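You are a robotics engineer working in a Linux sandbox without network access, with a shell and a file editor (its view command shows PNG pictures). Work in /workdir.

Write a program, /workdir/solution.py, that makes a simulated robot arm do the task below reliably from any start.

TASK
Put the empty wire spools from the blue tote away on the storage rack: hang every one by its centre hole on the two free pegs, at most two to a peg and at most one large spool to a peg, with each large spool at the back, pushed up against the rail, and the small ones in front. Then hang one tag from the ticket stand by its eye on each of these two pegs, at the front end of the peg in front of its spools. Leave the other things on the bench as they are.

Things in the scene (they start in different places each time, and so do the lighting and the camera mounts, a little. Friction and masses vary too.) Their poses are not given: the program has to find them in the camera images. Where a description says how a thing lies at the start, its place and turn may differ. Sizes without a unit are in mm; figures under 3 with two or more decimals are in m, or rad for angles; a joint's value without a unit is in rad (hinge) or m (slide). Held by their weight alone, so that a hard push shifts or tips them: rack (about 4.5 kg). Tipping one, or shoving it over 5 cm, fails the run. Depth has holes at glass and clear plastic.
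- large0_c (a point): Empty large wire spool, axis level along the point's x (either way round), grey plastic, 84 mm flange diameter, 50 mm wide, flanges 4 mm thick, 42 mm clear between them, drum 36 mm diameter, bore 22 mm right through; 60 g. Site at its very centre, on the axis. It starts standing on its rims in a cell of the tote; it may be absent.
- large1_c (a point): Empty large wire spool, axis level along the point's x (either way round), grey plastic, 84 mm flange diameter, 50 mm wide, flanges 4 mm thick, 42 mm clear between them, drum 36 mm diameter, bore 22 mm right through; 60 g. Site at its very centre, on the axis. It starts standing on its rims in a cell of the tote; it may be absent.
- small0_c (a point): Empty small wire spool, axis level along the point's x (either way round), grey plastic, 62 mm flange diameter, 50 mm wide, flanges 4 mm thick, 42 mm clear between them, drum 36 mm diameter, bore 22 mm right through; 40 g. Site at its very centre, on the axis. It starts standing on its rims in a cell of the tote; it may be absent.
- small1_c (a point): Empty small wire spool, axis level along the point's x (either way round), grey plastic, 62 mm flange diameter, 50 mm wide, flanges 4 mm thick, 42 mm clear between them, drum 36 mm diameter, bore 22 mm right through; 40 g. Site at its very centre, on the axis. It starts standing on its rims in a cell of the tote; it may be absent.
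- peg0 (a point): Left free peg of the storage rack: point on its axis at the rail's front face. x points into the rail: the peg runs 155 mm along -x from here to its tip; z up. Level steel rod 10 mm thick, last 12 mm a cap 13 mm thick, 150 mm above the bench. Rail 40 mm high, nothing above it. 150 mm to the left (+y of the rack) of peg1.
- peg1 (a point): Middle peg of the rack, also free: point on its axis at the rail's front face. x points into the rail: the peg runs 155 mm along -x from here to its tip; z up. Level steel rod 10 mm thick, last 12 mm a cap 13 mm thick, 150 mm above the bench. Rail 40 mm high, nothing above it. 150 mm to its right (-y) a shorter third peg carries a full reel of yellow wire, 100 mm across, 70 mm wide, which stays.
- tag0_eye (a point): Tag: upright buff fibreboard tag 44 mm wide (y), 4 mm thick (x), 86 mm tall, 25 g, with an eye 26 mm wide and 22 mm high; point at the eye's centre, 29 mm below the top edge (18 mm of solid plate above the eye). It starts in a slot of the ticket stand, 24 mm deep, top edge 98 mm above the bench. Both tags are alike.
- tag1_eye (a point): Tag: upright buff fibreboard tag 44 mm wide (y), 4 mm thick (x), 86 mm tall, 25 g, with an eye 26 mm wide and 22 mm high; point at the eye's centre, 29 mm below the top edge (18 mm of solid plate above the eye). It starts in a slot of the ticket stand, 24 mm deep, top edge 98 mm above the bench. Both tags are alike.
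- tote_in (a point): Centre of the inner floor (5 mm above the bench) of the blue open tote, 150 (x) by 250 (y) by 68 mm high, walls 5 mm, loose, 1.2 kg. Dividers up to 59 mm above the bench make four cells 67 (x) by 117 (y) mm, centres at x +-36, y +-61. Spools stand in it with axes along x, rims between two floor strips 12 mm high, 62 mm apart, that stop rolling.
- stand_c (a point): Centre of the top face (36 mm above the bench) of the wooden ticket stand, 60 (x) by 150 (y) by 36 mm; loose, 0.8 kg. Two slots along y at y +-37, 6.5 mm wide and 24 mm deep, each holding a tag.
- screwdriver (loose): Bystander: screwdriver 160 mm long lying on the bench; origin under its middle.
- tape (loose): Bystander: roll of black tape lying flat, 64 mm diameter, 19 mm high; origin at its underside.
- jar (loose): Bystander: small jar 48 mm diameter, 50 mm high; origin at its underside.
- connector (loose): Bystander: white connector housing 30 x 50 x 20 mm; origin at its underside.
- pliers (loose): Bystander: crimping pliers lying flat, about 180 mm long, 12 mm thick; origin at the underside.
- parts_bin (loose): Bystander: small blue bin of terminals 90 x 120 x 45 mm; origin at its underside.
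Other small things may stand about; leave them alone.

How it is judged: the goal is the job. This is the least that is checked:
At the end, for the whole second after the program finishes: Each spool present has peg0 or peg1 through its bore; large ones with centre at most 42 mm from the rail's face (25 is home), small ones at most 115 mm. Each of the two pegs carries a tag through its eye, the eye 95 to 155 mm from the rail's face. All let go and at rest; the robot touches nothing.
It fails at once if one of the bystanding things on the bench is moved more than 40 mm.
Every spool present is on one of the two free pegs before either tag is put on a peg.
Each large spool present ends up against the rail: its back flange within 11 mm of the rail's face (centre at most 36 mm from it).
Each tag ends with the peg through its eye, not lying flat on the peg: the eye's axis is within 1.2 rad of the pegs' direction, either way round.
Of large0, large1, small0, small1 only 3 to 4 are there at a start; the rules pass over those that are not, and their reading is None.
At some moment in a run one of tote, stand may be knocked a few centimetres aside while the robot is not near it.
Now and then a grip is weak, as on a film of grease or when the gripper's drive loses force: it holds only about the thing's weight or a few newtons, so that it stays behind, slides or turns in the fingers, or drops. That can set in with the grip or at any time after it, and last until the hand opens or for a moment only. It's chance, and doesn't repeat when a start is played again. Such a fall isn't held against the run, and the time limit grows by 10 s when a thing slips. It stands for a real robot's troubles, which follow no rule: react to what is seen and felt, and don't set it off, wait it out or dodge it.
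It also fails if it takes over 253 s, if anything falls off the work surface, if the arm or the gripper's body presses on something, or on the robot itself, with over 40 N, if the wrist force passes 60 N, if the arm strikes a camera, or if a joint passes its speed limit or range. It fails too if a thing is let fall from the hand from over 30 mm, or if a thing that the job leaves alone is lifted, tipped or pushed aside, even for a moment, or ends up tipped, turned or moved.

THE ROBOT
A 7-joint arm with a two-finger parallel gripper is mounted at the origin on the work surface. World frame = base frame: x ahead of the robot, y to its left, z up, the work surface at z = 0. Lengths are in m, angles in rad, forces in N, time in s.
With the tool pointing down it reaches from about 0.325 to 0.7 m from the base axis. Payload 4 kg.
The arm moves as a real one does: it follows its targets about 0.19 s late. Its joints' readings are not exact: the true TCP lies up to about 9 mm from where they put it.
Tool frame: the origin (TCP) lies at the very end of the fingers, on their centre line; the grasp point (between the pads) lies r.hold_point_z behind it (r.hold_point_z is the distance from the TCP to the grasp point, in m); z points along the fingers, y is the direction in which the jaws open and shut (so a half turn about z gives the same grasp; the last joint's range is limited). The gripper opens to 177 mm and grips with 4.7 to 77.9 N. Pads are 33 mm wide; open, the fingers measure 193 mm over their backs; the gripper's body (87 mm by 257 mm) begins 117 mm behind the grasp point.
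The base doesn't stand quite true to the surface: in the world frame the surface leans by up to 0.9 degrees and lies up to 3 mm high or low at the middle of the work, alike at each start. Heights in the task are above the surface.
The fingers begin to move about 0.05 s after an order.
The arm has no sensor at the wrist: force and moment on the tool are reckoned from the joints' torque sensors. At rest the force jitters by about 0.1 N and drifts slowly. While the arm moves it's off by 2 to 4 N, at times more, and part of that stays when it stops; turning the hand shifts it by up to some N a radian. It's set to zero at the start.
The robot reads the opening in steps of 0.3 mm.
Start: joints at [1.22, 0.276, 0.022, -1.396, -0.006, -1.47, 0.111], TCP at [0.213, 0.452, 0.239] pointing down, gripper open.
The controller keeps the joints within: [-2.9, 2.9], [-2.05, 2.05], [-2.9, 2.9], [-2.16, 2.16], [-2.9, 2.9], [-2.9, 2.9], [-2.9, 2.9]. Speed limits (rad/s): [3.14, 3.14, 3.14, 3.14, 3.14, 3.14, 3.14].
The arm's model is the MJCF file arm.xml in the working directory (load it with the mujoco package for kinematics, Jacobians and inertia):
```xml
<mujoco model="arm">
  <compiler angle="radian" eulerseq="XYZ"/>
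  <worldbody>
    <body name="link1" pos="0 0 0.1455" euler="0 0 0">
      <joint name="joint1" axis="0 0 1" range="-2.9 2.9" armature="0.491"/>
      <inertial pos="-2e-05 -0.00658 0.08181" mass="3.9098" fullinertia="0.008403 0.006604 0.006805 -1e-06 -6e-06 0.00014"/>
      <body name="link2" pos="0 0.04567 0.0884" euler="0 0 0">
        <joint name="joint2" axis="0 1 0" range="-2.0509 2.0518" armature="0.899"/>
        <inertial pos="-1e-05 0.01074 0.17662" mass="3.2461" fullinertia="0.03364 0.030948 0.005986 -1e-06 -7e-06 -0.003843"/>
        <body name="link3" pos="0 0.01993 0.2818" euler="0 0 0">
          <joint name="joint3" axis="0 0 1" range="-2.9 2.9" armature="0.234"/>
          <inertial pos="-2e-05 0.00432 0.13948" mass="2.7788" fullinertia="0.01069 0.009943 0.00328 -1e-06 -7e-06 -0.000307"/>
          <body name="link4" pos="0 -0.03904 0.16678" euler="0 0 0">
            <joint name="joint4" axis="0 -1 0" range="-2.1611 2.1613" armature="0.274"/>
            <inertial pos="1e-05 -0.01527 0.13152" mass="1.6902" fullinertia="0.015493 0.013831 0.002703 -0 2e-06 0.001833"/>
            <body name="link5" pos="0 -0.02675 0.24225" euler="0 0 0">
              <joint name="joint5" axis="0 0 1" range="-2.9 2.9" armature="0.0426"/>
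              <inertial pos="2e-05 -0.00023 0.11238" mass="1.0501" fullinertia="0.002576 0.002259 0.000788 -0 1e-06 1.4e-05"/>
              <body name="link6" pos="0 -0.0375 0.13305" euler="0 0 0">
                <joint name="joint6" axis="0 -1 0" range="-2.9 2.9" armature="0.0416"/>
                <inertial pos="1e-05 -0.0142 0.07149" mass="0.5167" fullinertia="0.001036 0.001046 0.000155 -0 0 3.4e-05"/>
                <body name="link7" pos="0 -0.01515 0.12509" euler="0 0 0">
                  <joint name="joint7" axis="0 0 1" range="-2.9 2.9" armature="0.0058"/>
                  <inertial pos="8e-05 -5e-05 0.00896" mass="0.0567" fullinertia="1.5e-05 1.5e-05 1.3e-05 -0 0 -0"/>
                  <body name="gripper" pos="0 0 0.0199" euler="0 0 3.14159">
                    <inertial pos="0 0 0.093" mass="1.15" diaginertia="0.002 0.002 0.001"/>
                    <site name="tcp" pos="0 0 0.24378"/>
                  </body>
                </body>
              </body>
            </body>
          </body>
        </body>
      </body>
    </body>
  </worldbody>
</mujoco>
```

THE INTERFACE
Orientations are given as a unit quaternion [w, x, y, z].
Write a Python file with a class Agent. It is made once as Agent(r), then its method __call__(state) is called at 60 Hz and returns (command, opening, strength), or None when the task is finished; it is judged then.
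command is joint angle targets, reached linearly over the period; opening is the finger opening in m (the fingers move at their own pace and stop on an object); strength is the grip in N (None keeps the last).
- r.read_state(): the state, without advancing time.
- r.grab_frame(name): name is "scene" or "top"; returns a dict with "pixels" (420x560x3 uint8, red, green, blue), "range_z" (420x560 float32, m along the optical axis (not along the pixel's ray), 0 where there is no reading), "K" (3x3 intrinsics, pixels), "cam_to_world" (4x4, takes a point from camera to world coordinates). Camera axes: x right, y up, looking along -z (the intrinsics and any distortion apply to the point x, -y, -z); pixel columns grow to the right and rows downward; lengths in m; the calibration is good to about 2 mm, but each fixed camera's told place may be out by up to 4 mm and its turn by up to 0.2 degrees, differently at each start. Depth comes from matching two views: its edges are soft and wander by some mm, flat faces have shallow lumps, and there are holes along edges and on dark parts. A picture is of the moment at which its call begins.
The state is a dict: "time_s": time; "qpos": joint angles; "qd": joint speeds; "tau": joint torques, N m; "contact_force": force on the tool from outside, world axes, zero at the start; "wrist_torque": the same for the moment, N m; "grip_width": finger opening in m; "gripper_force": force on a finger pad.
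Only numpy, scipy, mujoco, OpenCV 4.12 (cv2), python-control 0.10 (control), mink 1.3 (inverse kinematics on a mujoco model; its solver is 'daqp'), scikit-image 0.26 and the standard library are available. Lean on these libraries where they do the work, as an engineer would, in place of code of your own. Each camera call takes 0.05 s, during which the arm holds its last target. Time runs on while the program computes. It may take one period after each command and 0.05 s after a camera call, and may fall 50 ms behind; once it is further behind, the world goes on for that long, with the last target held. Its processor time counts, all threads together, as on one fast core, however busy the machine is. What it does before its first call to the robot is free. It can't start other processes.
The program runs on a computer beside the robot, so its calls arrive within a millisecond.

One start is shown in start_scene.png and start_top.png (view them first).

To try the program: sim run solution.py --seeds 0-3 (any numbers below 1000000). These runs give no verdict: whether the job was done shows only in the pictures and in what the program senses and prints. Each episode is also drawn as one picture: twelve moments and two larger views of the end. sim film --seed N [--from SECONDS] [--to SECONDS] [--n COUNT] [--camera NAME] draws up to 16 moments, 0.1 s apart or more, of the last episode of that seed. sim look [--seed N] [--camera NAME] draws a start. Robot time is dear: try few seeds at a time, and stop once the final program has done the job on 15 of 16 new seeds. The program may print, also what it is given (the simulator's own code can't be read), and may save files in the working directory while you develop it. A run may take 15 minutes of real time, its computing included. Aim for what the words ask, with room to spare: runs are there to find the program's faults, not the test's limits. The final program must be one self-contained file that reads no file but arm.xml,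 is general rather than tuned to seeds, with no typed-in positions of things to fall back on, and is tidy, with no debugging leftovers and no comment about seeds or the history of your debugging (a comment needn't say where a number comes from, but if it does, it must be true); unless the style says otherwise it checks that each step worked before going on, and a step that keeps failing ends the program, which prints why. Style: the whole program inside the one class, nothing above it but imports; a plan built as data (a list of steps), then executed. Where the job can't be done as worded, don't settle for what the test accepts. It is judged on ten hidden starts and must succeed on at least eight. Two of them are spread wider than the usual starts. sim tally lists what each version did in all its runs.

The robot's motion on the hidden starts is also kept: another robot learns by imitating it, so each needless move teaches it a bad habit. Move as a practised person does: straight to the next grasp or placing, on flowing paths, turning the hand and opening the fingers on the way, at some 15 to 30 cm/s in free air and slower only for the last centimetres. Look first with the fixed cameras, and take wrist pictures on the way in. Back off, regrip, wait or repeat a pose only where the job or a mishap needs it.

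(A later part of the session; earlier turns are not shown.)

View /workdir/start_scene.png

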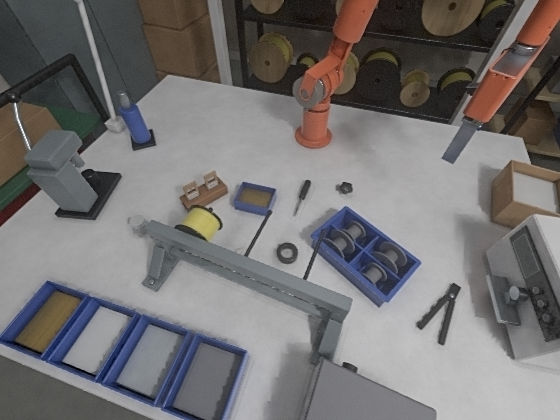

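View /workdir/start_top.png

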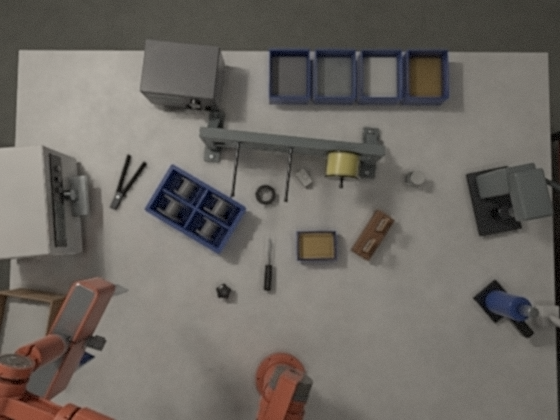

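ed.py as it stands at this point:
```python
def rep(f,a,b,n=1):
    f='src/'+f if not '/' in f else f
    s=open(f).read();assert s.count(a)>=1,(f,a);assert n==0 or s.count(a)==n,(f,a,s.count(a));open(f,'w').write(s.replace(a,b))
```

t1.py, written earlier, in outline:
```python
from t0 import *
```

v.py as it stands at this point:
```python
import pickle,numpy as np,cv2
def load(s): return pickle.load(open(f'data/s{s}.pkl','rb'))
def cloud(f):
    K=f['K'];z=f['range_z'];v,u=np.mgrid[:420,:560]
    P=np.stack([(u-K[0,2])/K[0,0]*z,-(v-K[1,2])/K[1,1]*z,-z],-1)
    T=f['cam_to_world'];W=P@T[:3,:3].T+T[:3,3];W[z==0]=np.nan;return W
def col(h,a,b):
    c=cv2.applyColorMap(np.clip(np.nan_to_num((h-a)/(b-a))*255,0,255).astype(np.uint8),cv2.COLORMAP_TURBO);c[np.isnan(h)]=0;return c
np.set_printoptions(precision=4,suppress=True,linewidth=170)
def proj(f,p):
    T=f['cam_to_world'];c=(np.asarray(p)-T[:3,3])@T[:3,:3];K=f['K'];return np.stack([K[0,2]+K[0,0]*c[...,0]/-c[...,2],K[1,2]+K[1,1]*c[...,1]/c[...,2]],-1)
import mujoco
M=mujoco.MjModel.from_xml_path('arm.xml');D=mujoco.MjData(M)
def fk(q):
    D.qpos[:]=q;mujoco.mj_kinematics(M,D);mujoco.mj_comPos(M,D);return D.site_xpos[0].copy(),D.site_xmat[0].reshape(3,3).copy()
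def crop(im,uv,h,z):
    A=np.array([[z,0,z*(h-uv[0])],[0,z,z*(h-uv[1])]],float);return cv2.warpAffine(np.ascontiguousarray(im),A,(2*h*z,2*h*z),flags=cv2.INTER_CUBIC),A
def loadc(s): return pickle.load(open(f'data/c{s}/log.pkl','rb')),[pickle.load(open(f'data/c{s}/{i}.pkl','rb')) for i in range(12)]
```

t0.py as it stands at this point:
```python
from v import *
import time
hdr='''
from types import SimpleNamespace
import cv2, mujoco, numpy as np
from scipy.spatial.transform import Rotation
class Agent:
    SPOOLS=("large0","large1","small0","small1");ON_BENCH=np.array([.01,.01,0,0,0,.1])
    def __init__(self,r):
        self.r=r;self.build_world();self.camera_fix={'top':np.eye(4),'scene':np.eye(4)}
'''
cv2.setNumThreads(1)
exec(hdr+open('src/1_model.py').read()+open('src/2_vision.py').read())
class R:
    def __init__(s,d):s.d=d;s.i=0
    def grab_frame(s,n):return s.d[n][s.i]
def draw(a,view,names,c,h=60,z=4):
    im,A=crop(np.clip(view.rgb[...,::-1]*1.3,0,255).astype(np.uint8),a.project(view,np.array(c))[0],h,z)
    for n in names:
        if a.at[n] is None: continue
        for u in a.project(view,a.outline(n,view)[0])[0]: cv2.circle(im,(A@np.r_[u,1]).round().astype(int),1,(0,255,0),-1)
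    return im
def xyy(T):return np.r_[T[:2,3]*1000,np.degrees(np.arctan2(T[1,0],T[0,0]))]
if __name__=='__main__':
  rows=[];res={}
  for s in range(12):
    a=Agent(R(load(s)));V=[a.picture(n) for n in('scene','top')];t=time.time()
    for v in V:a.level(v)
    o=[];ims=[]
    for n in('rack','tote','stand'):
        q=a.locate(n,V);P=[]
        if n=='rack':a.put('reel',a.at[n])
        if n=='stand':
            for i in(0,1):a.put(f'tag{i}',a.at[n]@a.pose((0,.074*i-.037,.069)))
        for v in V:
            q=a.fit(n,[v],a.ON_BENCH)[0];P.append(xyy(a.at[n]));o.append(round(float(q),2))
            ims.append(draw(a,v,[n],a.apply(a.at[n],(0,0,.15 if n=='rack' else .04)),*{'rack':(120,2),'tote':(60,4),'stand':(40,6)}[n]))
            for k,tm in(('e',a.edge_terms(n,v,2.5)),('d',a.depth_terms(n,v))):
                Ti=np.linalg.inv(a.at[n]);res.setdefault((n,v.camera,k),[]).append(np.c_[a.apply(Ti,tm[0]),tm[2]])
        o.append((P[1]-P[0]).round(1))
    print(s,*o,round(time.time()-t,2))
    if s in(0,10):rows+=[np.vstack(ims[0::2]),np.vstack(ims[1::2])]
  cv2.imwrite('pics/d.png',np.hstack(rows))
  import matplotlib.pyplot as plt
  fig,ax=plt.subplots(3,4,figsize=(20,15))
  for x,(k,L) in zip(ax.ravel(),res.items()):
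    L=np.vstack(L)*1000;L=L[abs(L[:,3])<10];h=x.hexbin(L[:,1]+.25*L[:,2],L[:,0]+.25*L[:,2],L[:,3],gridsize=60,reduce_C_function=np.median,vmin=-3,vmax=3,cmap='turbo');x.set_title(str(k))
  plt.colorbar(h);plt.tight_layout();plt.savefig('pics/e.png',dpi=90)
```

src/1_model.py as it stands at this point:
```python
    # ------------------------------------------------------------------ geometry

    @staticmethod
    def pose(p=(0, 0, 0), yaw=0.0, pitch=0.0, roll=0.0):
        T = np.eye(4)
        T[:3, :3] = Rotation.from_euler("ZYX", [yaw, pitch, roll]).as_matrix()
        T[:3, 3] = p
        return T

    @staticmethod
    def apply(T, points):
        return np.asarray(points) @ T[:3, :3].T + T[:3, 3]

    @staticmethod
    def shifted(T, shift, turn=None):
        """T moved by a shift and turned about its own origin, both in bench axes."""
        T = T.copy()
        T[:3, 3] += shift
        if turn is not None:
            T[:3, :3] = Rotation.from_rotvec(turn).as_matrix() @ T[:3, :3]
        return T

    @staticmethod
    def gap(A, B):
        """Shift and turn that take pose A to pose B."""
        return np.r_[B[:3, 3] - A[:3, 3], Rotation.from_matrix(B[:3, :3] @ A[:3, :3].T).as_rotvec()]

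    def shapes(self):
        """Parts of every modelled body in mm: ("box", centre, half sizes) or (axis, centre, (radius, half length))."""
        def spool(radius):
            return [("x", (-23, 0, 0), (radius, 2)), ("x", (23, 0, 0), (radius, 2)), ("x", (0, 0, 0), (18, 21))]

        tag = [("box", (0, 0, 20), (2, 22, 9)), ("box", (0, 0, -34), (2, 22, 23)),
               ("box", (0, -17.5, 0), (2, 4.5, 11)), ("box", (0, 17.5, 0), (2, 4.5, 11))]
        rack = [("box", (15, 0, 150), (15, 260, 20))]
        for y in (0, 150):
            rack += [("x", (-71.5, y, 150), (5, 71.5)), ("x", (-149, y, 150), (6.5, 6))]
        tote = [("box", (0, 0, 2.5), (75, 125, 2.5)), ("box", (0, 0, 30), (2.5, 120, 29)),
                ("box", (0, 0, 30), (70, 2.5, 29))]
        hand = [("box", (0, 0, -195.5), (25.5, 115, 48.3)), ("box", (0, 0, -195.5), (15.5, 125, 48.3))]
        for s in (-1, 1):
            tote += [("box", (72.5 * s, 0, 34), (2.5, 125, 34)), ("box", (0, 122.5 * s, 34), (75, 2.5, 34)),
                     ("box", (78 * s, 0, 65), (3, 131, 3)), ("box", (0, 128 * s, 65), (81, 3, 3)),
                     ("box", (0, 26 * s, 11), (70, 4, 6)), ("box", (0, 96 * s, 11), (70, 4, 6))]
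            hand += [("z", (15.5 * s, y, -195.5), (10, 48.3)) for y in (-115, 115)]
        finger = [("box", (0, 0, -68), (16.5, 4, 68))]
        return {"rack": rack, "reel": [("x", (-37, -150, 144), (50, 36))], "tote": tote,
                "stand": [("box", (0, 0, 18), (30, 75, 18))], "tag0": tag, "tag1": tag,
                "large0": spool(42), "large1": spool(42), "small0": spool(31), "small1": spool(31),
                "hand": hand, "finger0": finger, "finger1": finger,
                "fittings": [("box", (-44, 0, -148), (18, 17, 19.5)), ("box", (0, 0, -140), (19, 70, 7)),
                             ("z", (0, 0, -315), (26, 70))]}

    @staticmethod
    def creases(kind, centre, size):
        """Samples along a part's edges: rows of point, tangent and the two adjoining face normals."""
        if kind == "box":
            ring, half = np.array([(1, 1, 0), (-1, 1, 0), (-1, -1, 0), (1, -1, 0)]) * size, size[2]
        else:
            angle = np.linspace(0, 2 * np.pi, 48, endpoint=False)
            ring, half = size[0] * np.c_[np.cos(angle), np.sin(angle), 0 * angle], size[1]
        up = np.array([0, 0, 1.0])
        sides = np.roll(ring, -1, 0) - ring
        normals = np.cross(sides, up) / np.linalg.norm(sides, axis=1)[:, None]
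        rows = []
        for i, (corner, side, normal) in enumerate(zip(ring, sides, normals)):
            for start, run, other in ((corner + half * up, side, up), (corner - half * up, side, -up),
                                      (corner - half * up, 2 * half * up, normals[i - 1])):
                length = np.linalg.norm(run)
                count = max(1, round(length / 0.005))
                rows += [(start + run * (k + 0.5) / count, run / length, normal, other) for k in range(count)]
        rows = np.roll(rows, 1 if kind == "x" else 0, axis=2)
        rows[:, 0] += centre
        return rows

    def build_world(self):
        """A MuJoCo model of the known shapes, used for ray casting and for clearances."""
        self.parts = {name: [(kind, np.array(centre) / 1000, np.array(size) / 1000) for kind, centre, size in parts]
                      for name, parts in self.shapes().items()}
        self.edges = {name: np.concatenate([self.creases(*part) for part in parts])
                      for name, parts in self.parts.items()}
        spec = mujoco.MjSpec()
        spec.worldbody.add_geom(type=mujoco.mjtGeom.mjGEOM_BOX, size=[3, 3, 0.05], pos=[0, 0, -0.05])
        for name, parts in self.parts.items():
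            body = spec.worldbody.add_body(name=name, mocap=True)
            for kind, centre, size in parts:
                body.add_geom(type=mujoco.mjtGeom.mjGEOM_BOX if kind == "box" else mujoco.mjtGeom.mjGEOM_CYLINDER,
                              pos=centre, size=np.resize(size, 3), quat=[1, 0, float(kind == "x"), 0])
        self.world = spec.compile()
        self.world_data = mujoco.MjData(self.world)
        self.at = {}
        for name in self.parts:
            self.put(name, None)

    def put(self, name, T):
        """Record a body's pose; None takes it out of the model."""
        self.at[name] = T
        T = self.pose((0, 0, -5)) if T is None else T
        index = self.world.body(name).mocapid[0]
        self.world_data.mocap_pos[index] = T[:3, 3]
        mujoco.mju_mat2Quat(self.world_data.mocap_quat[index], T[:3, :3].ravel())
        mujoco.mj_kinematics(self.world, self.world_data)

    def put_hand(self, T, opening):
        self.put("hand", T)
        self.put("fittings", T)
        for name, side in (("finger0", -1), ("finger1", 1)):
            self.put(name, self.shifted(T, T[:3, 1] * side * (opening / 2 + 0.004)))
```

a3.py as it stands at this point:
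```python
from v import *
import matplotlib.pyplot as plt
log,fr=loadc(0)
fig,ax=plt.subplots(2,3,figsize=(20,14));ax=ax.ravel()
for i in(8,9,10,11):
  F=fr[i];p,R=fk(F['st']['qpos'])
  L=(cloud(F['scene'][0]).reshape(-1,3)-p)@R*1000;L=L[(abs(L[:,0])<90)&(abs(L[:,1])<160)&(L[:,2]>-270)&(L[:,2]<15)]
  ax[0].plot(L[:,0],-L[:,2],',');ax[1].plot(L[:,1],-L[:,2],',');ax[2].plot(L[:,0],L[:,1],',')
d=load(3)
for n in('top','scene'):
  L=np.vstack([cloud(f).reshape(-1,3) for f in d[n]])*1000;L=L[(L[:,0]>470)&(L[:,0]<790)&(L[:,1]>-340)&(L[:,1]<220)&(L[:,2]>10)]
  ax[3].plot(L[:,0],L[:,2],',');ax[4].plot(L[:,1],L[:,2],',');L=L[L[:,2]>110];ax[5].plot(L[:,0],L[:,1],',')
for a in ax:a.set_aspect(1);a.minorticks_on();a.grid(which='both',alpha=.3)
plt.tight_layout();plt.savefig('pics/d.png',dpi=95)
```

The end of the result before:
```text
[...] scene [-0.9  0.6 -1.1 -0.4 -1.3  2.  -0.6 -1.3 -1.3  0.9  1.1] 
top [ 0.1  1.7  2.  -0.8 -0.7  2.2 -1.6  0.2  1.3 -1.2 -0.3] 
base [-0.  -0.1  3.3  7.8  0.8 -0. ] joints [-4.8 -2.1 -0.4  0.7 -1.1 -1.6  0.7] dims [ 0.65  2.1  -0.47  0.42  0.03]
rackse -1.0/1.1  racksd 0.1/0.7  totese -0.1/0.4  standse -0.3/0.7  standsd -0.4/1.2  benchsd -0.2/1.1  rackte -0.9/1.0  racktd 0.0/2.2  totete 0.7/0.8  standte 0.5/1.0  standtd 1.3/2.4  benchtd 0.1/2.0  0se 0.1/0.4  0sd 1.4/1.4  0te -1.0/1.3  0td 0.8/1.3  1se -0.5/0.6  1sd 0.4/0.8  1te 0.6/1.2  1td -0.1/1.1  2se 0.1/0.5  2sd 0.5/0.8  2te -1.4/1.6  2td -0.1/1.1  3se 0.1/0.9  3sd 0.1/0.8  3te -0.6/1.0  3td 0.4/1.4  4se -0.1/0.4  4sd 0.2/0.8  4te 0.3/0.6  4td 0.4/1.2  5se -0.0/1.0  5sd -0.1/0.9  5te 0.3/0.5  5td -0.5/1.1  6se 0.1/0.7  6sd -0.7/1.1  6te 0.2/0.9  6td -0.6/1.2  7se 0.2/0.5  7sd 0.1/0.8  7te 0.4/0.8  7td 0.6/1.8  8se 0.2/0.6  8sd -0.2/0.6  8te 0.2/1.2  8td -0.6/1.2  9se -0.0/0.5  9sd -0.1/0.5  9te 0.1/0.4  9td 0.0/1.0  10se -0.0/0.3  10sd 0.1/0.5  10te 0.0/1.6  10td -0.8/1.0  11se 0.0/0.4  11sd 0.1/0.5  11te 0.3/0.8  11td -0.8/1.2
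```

```bash
cd /workdir; python - <<'E'
from ed import rep
f='1_model.py'
rep(f,'(25.5, 115, 48.3)','(26.3, 117.3, 48.3)');rep(f,'(15.5, 125, 48.3)','(16.3, 127.3, 48.3)');rep(f,'(15.5 * s, y, -195.5), (10, 48.3)) for y in (-115, 115)','(16.3 * s, y, -195.5), (10, 48.3)) for y in (-117.3, 117.3)')
E
python t2.py | tail -32
cat > t4.py <<'E'
from t1 import *
ims=[]
for s in range(12):
    r=R(load(s));a=Agent(r);V=survey(a)
    for n in('rack','tote','stand'):
      T=a.at[n];o=[]
      for c in('scene','top'):
        L=[]
        for r.i in range(4):
            v=a.picture(c);a.put(n,T);a.settle(n,[v]);g=a.gap(T,a.at[n])[[0,1,5]];L.append(np.r_[g,np.median(a.depth_terms(n,v)[2])]*1000)
        o+=[np.mean(L,0).round(1),np.std(L,0).round(1)]
      a.put(n,T);print('  ',s,n,*o)
    if s in(5,11):ims+=[draw(a,v,['rack'],a.apply(a.at['rack'],(-.05,0.03,.15)),120,4)[200:800] for v in V]
cv2.imwrite('pics/d.png',np.vstack([np.hstack(ims[i:i+2]) for i in(0,2)]))
E
python t4.py
```

View /workdir/pics/d.png

```text
reg [1.1 1.2 1.7 1.7 2.5 2.3] [0.68 0.56 0.98 0.92 0.97 1.  ] [663. -42.   7.] [449. 368.  15.] [ 398. -398.   71.]
0 [ 4.2  1.4  1.6 18.8 -5.4 -7.9] 0.84 [  5.2  -3.2  -0.7  -1.9 -12.7 -11.2] 0.74 0.018
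1 [ 2.5 -3.4  0.7  0.9 -2.2 -4.5] 0.74 [  5.1  -3.3   0.2   2.4 -15.3  -1.6] 0.65 0.019
2 [ 3.1 -3.5  1.5 -2.3 -3.7 -4. ] 0.92 [ 3.7 -2.6  0.5  1.9 -9.2 -4.1] 0.83 0.021
3 [ 1.2 -1.7  0.6  4.3  1.5 -1.7] 0.86 [ 1.9 -2.3  0.3  0.6 -2.8 -2.6] 0.86 0.019
4 [  4.5  -3.2   0.8  -1.2 -20.1  -2.7] 0.95 [  3.1  -2.2   0.3   3.3 -13.9  -4.8] 0.9 0.018
5 [ 0.3 -5.3 -0.3 -0.3 -7.5 -7.3] 0.88 [ 0.9 -4.2 -0.3 -2.3 -9.6 -4.9] 0.7 0.018
6 [-2.9 -4.2 -0.2 -8.6 -1.7 -0.7] 0.94 [-4.7 -3.6 -0.8 -7.8  4.1 -6.1] 0.79 0.018
7 [-3.3 -2.3  0.3 -1.9  2.6 -8.2] 0.93 [-3.  -3.4 -0.2 -8.3  0.3 -7.2] 0.88 0.019
8 [-0.3 -4.6  1.3 -7.1 -6.5 -0.6] 0.93 [-1.7 -3.9  0.7  0.3 -1.2 -4.4] 0.75 0.02
9 [-0.7 -5.7  1.9 -1.5 -5.6 -7.5] 0.77 [-1.  -5.3  1.4  2.8 -4.8 -9.2] 0.62 0.022
10 [ -0.6  -4.    1.9   5.3  -3.3 -11.6] 0.87 [  1.7  -5.    0.6  -0.6 -15.4 -10.9] 0.7 0.02
11 [-0.1 -5.6  2.1 -4.6 -6.3 -5.5] 0.85 [-0.7 -5.1  1.8 -1.4 -4.6 -7. ] 0.64 0.022
reg [0.4 0.6 1.7 1.6 1.6 1.2] [0.79 0.56 0.98 0.92 0.98 0.85] [637. -49.  -7.] [483. 328. -13.] [ 365. -329.   26.]
0 [  2.9   2.8   2.3  17.5  -6.4 -10.7] 0.93 [  3.4   0.2   0.5   5.6 -10.6 -12.6] 0.76 0.02
1 [ 1.7  0.2  1.5  4.2 -5.9 -7.9] 0.92 [ -0.8   0.5   1.2   7.9   5.6 -10.9] 0.83 0.019
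2 [ 1.3 -0.8  1.9  3.9 -1.3 -4.6] 0.89 [  3.9  -1.3   0.6   2.2 -13.5  -5. ] 0.83 0.02
3 [-1.1  0.6  1.1  7.4  4.7 -2.5] 0.9 [-0.6  0.6  0.9  8.4  4.4  0.1] 0.85 0.019
4 [-0.3 -1.1  0.1  0.5 -5.  -4.8] 0.98 [-1.9 -0.2 -0.1  5.3  2.7 -9.7] 0.9 0.018
5 [-2.  -1.7 -0.2 -2.3 -3.5 -2.8] 0.91 [-2.5 -0.9 -0.6  2.1 -1.6 -5.9] 0.84 0.018
6 [ -6.4  -3.6  -0.9 -11.4   4.6  -0.3] 0.89 [-5.1 -2.6 -1.3 -9.3 -2.1 -7.1] 0.86 0.018
7 [-5.3 -0.6 -0.2  0.3  3.4 -7.6] 0.98 [-5.5 -0.5 -0.5  0.1  3.1 -7.2] 0.96 0.018
8 [-2.7 -2.9  1.1 -4.9 -3.4 -2.4] 0.89 [-4.1 -2.8  0.3  3.7  1.6 -9.5] 0.66 0.019
9 [-2.  -4.3  2.3 -0.6 -6.5 -6.1] 0.82 [-1.9 -4.2  2.   2.5 -7.5 -8.6] 0.73 0.02
10 [ -2.3  -2.8   2.2   5.4  -1.1 -11.7] 0.87 [  0.3  -3.7   0.8   0.7 -14.4 -12.2] 0.73 0.02
11 [-1.8 -4.4  2.5 -3.3 -5.1 -4.5] 0.88 [-1.6 -3.8  2.1 -0.2 -7.5 -7.7] 0.69 0.021
('scene', 'e') topx 0.61; topy 0.94; top 0.72; botx 0.01; boty 0.03; xp 0.11; xm -0.11; yy 0.14; corner 0.09; 
('scene', 'd') topx -0.45; topy -0.08; top -0.07; xp 0.14; xm 0.14; yy 0.41; corner -0.11; 
('scene', 'f') tip -1.55; fxp -0.2; fxm -1.75; 
('top', 'e') topx -0.12; topy -0.03; top -0.13; botx 0.62; boty 0.97; xp 0.15; xm -0.25; yy -0.12; corner -0.02; 
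('top', 'd') topx -2.59; top -1.5; xp 0.69; xm 1.23; yy 0.92; 
('top', 'f') tip -1.55; fxp -0.09; fxm -1.06; 
reg [0.5 0.5 0.8 0.9 1.3 1.4] [0.74 0.51 0.99 0.84 0.93 0.95] [656. -66.  -8.] [468. 305.  11.] [ 369. -383.  -55.]
   0 rack [ 0.  -0.   0.  -0.1] [0.  0.  0.1 0.1] [-0.3 -0.7 -4.9 -0.6] [0.  0.1 1.  0.3]
   0 tote [-0.  -0.   0.1  1.8] [0.1 0.  0.2 0.3] [-0.3 -0.8 -2.5 41.2] [0.  0.  0.8 1.3]
   0 stand [ 0.1 -0.  -0.1  1.3] [0.2 0.1 1.1 0.4] [ 0.3  1.3 -0.2  2.9] [0.1 0.1 1.2 0.5]
reg [1.  1.1 1.7 1.7 2.5 2.2] [0.69 0.55 0.98 0.92 0.96 1.  ] [663. -42.   7.] [449. 368.  15.] [ 398. -398.   71.]
   1 rack [0.  0.  0.1 0.3] [0.  0.  0.2 0.1] [-0.9 -0.6 -0.1 -0.6] [0.1 0.1 0.6 0.4]
   1 tote [0.  0.  0.2 1.7] [0.  0.  0.2 0.2] [ 0.2 -1.8 -1.7 39.5] [0.  0.1 0.7 1. ]
   1 stand [ 0.  -0.  -3.6  0.4] [0.  0.1 3.1 0.2] [ 0.8  2.2 -1.9  2.5] [0.1 0.1 0.8 0.6]
reg [0.3 0.6 1.7 1.6 1.6 1.2] [0.79 0.56 0.99 0.92 0.98 0.85] [637. -49.  -7.] [483. 328. -13.] [ 365. -329.   26.]
   2 rack [0.  0.  0.3 0.4] [0.  0.  0.2 0. ] [-0.6  0.  -4.3 -0.8] [0.  0.1 0.4 0.2]
   2 tote [-0.   0.  -0.1  3. ] [0.  0.  0.1 0.3] [-0.2 -1.7 -2.6 38.1] [0.1 0.1 1.  1.4]
   2 stand [-0.  -0.1 -1.   0.4] [0.1 0.1 1.7 0.2] [ 0.1  1.5 -7.7  2.1] [0.2 0.2 6.  0.2]
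reg [2.  1.8 0.3 0.6 1.6 1.7] [0.62 0.67 0.98 0.79 0.92 0.85] [688. -35.   1.] [511. 366. -26.] [ 451. -280.   59.]
   3 rack [-0.   0.  -0.2 -0.6] [0.1 0.  0.2 0. ] [ 1.3  1.  -2.4 -0.1] [0.1 0.  0.4 0.4]
   3 tote [ 0.  -0.  -0.3  2.7] [0.  0.  0.2 0.1] [-0.3  0.7 -3.2 32.4] [0.2 0.4 1.6 4.4]
   3 stand [ 0.1  0.  -1.1  0.9] [0.  0.1 1.8 0.3] [-0.5 -0.7 -0.   1.4] [0.4 0.3 5.  0.9]
reg [1.5 1.4 0.6 0.6 1.1 1.3] [0.66 0.53 0.96 0.91 0.96 0.77] [656. -94.  -6.] [461. 281.  40.] [ 340. -333.  -36.]
   4 rack [ 0.1  0.   0.6 -0.5] [0.1 0.  0.3 0.1] [ 1.2  0.3 -0.9 -1.1] [0.1 0.  1.5 0.3]
   4 tote [0.  0.  0.  1.5] [0.  0.  0.8 0.1] [-0.5  0.4 -0.6 20.5] [0.1 0.1 0.7 2.9]
   4 stand [-0.1 -0.2  0.2  0.7] [0.2 0.2 0.6 0.2] [-1.  -0.6 -7.3  1.7] [0.3 0.3 3.6 0.3]
reg [1.6 1.6 2.6 2.8 4.3 4.4] [0.68 0.45 0.98 0.81 0.95 0.84] [687. -80.  -3.] [501. 248. -27.] [ 466. -329.   15.]
   5 rack [-0.  -0.  -0.1 -0.2] [0.  0.  0.2 0.1] [ 0.6  1.5 -2.7 -0.6] [0.5 0.1 1.4 0.4]
   5 tote [-0.  -0.  -0.1  4.3] [0.  0.  0.2 0.3] [ 0.6  2.8 -4.3 41.6] [0.1 0.1 0.8 0.6]
   5 stand [-0.2 -0.1  2.3  0.7] [0.1 0.  2.  0.2] [-0.8 -3.7 -3.   0.9] [0.2 0.9 0.9 0.2]
reg [1.3 1.3 0.8 0.5 0.9 0.7] [0.61 0.6  0.92 0.98 0.97 0.9 ] [641. -75.  -2.] [404. 285. -32.] [ 316. -341.   62.]
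   6 rack [-0.  -0.  -0.2 -0.4] [0.  0.  0.1 0.1] [ 1.6  0.1  0.6 -0.8] [0.1 0.1 1.2 0.2]
   6 tote [0.  0.  0.2 0.8] [0.1 0.1 0.3 0.1] [-0.6  0.2  3.5 14. ] [0.  0.  1.  2.9]
   6 stand [-0.   0.   9.9  0.8] [0.1 0.2 5.7 0.3] [-0.9 -0.3  3.   2.1] [0.1 0.  0.8 0.3]
reg [1.2 1.4 0.9 0.9 0.6 0.6] [0.65 0.7  0.99 0.91 1.   0.85] [ 683. -117.   -5.] [486. 227.   3.] [ 315. -304.  -61.]
   7 rack [-0.  -0.  -0.1  0. ] [0.  0.  0.1 0.1] [-0.9  0.9 -3.6 -0.1] [0.1 0.  0.4 0.3]
   7 tote [ 0.  -0.1 -0.3  5.8] [0.  0.  0.3 0.7] [ 0.7 -0.5 -0.4 39.8] [0.1 0.1 0.4 1.3]
   7 stand [-0.1 -0.1  0.2  0.6] [0.2 0.1 0.3 0.1] [-0.4 -0.8 -0.1  2.1] [0.3 0.2 1.7 0.3]
reg [0.9 0.7 1.  1.  0.7 0.5] [0.63 0.57 0.96 0.96 0.99 0.93] [643. -32.   5.] [474. 265. -38.] [ 383. -254.    5.]
   8 rack [0.  0.  0.1 0.5] [0.  0.  0.1 0.1] [ 0.8  0.2 -2.4 -0.4] [0.1 0.1 1.3 0.2]
   8 tote [-0.  -0.   0.1  7. ] [0.  0.  0.2 0.6] [-0.4 -1.  -0.1 41. ] [0.  0.1 0.6 0.9]
   8 stand [0.3 0.1 1.3 0.7] [0.2 0.1 1.8 0.3] [-0.1  0.5  1.3  0.2] [0.1 0.1 2.  0.4]
reg [1.8 1.1 1.3 1.8 1.4 1.3] [0.77 0.41 0.98 0.82 0.94 0.74] [671. -88.   4.] [478. 366.  26.] [ 418. -389.    5.]
   9 rack [-0.   0.   0.2  0.2] [0.  0.  0.2 0.1] [-11.8  -0.8   5.5  -2.8] [0.1 0.1 0.8 0.5]
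   9 tote [ 0.  -0.   0.2  2.7] [0.  0.  0.1 0.3] [-0.8 -1.4 -5.6 40.8] [0.  0.  0.6 1. ]
   9 stand [0.3 0.  1.8 0.5] [0.2 0.1 1.3 0.1] [-0.8  1.2  4.   1.2] [0.1 0.2 1.6 0.5]
reg [1.5 1.7 1.5 1.  0.8 0.6] [0.67 0.63 0.78 0.77 0.98 0.85] [638. -10.  -6.] [462. 247. -89.] [ 335. -339.  -58.]
   10 rack [-0.  -0.  -0.2  0.1] [0.  0.  0.3 0.1] [ 1.6 -0.1  3.6 -0.2] [0.1 0.1 1.  0.3]
   10 tote [-0.1  0.1 -0.5  2.5] [0.1 0.  0.4 0.1] [-1.   0.4 10.3 36.8] [0.1 0.  0.9 3.8]
   10 stand [-0.3 -0.1 -0.9  1.1] [0.2 0.1 0.7 0.3] [-0.5 -0.5  3.2  2.5] [0.2 0.2 7.1 0.9]
reg [0.9 1.1 2.3 2.2 2.5 1.8] [0.63 0.45 0.97 0.95 0.93 0.85] [607.   7.  -8.] [457. 420.  74.] [ 398. -402.  -24.]
   11 rack [-0.   0.  -0.  -0.1] [0.  0.  0.1 0.2] [ 1.4  0.1  5.6 -1. ] [0.1 0.1 0.9 0.3]
   11 tote [-0.   0.  -0.1  0.7] [0.  0.  0.1 0.2] [-0.8 -2.2  1.6 27. ] [0.1 0.1 0.8 2. ]
   11 stand [ 0.1  0.3 -0.5  1.7] [0.1 0.2 0.4 0.2] [-0.3  1.9  6.5  0.7] [0.1 0.1 3.6 0.6]
```

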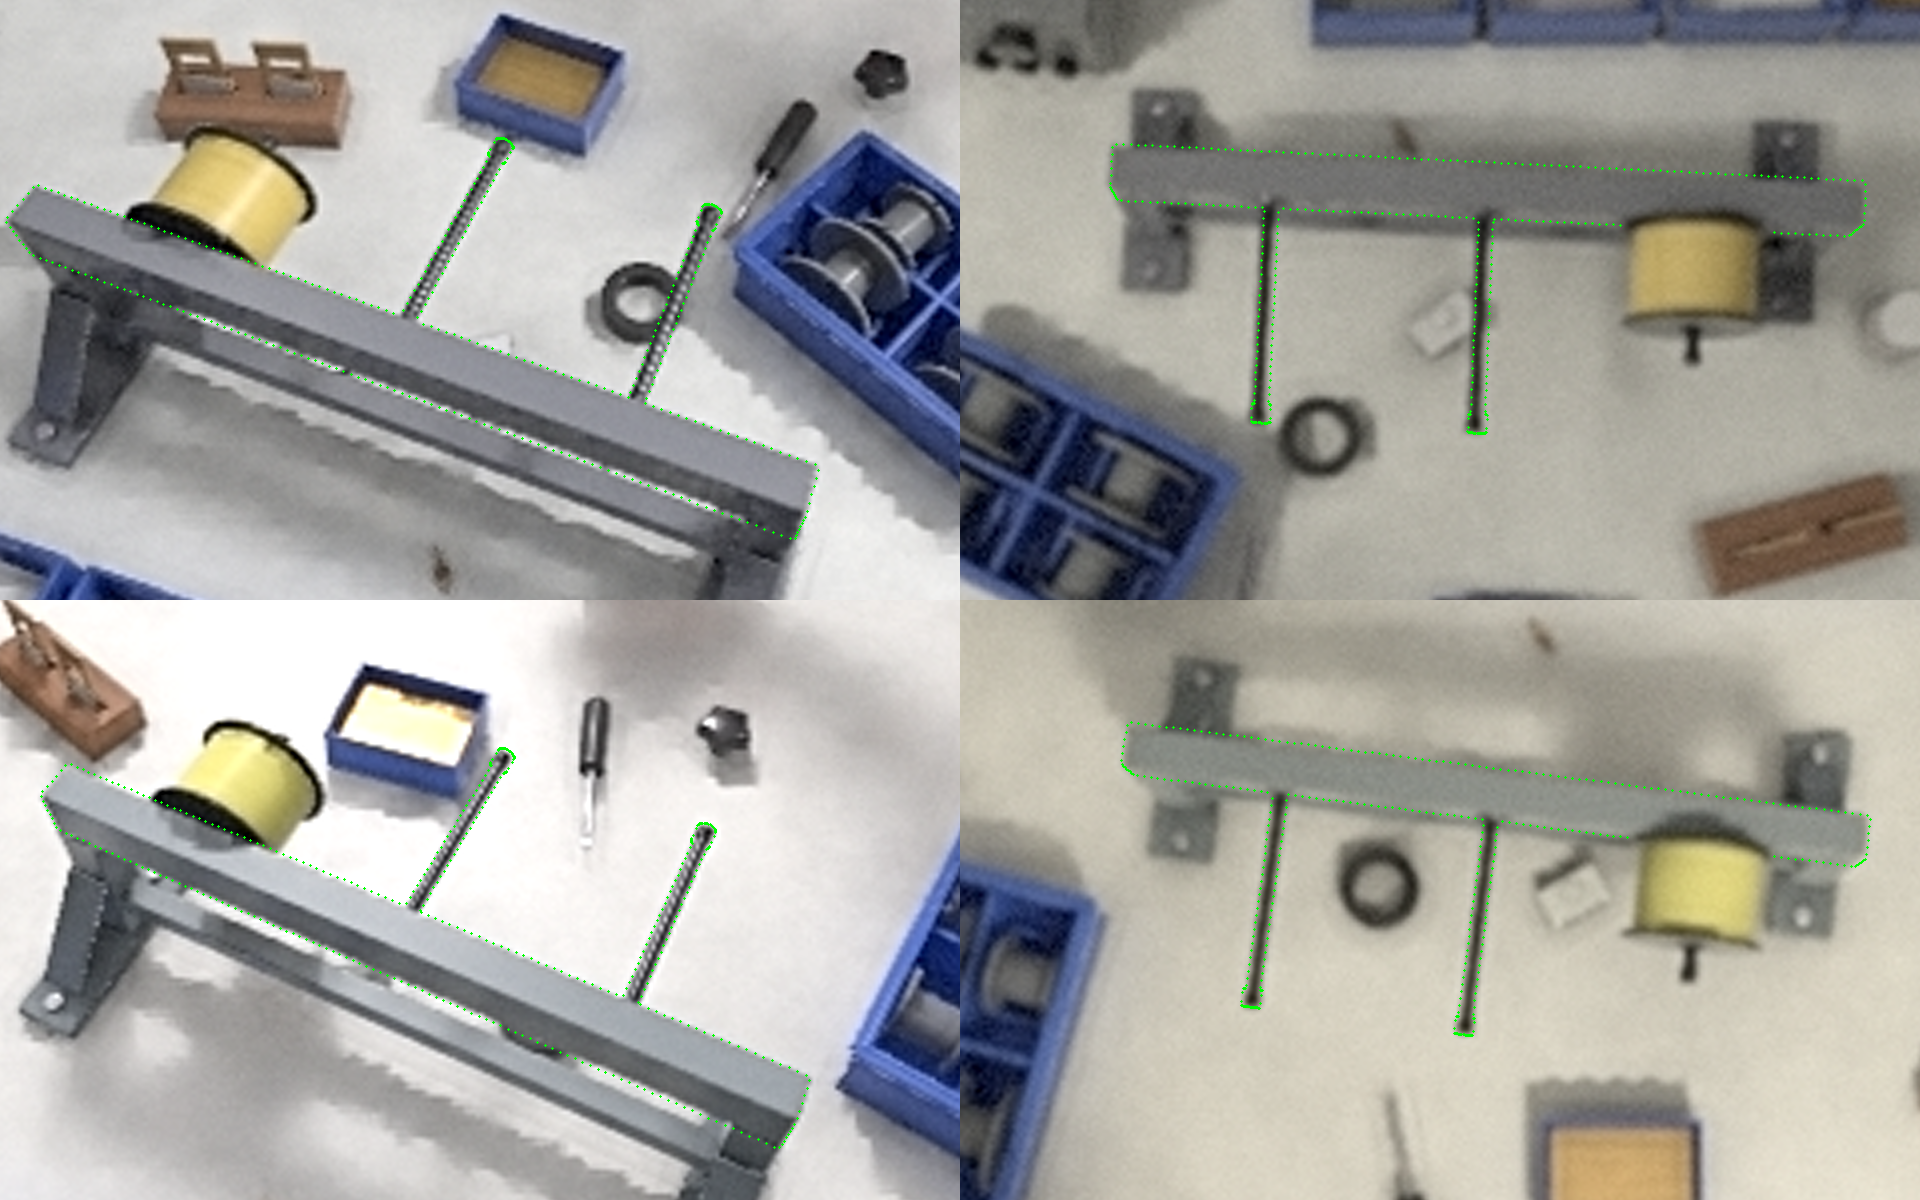

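```bash
cd /workdir; cat > a4.py <<'E'
from v import *
import matplotlib.pyplot as plt
log,fr=loadc(0);t=np.array([l[0]['time_s'] for l in log]);o=[]
for st,q,w in log:
    D.qpos[:]=st['qpos'];D.qvel[:]=st['qd'];mujoco.mj_forward(M,D);J=np.zeros((6,7));mujoco.mj_jacSite(M,D,J[:3],J[3:],0)
    e=D.qfrc_bias-st['tau'];o.append(np.r_[st['contact_force'],st['wrist_torque'],e,np.linalg.lstsq(J[:3].T,e,rcond=None)[0],st['qd']])
o=np.array(o);fig,ax=plt.subplots(5,figsize=(20,15))
for a,s,n in zip(ax,(np.s_[:3],np.s_[3:6],np.s_[6:13],np.s_[13:16],np.s_[16:]),'F M tau_res F_from_tau qd'.split()):a.plot(t,o[:,s]);a.grid();a.set_title(n);a.legend(range(7))
plt.tight_layout();plt.savefig('pics/d.png',dpi=90)
E
python a4.py
```

View /workdir/pics/d.png

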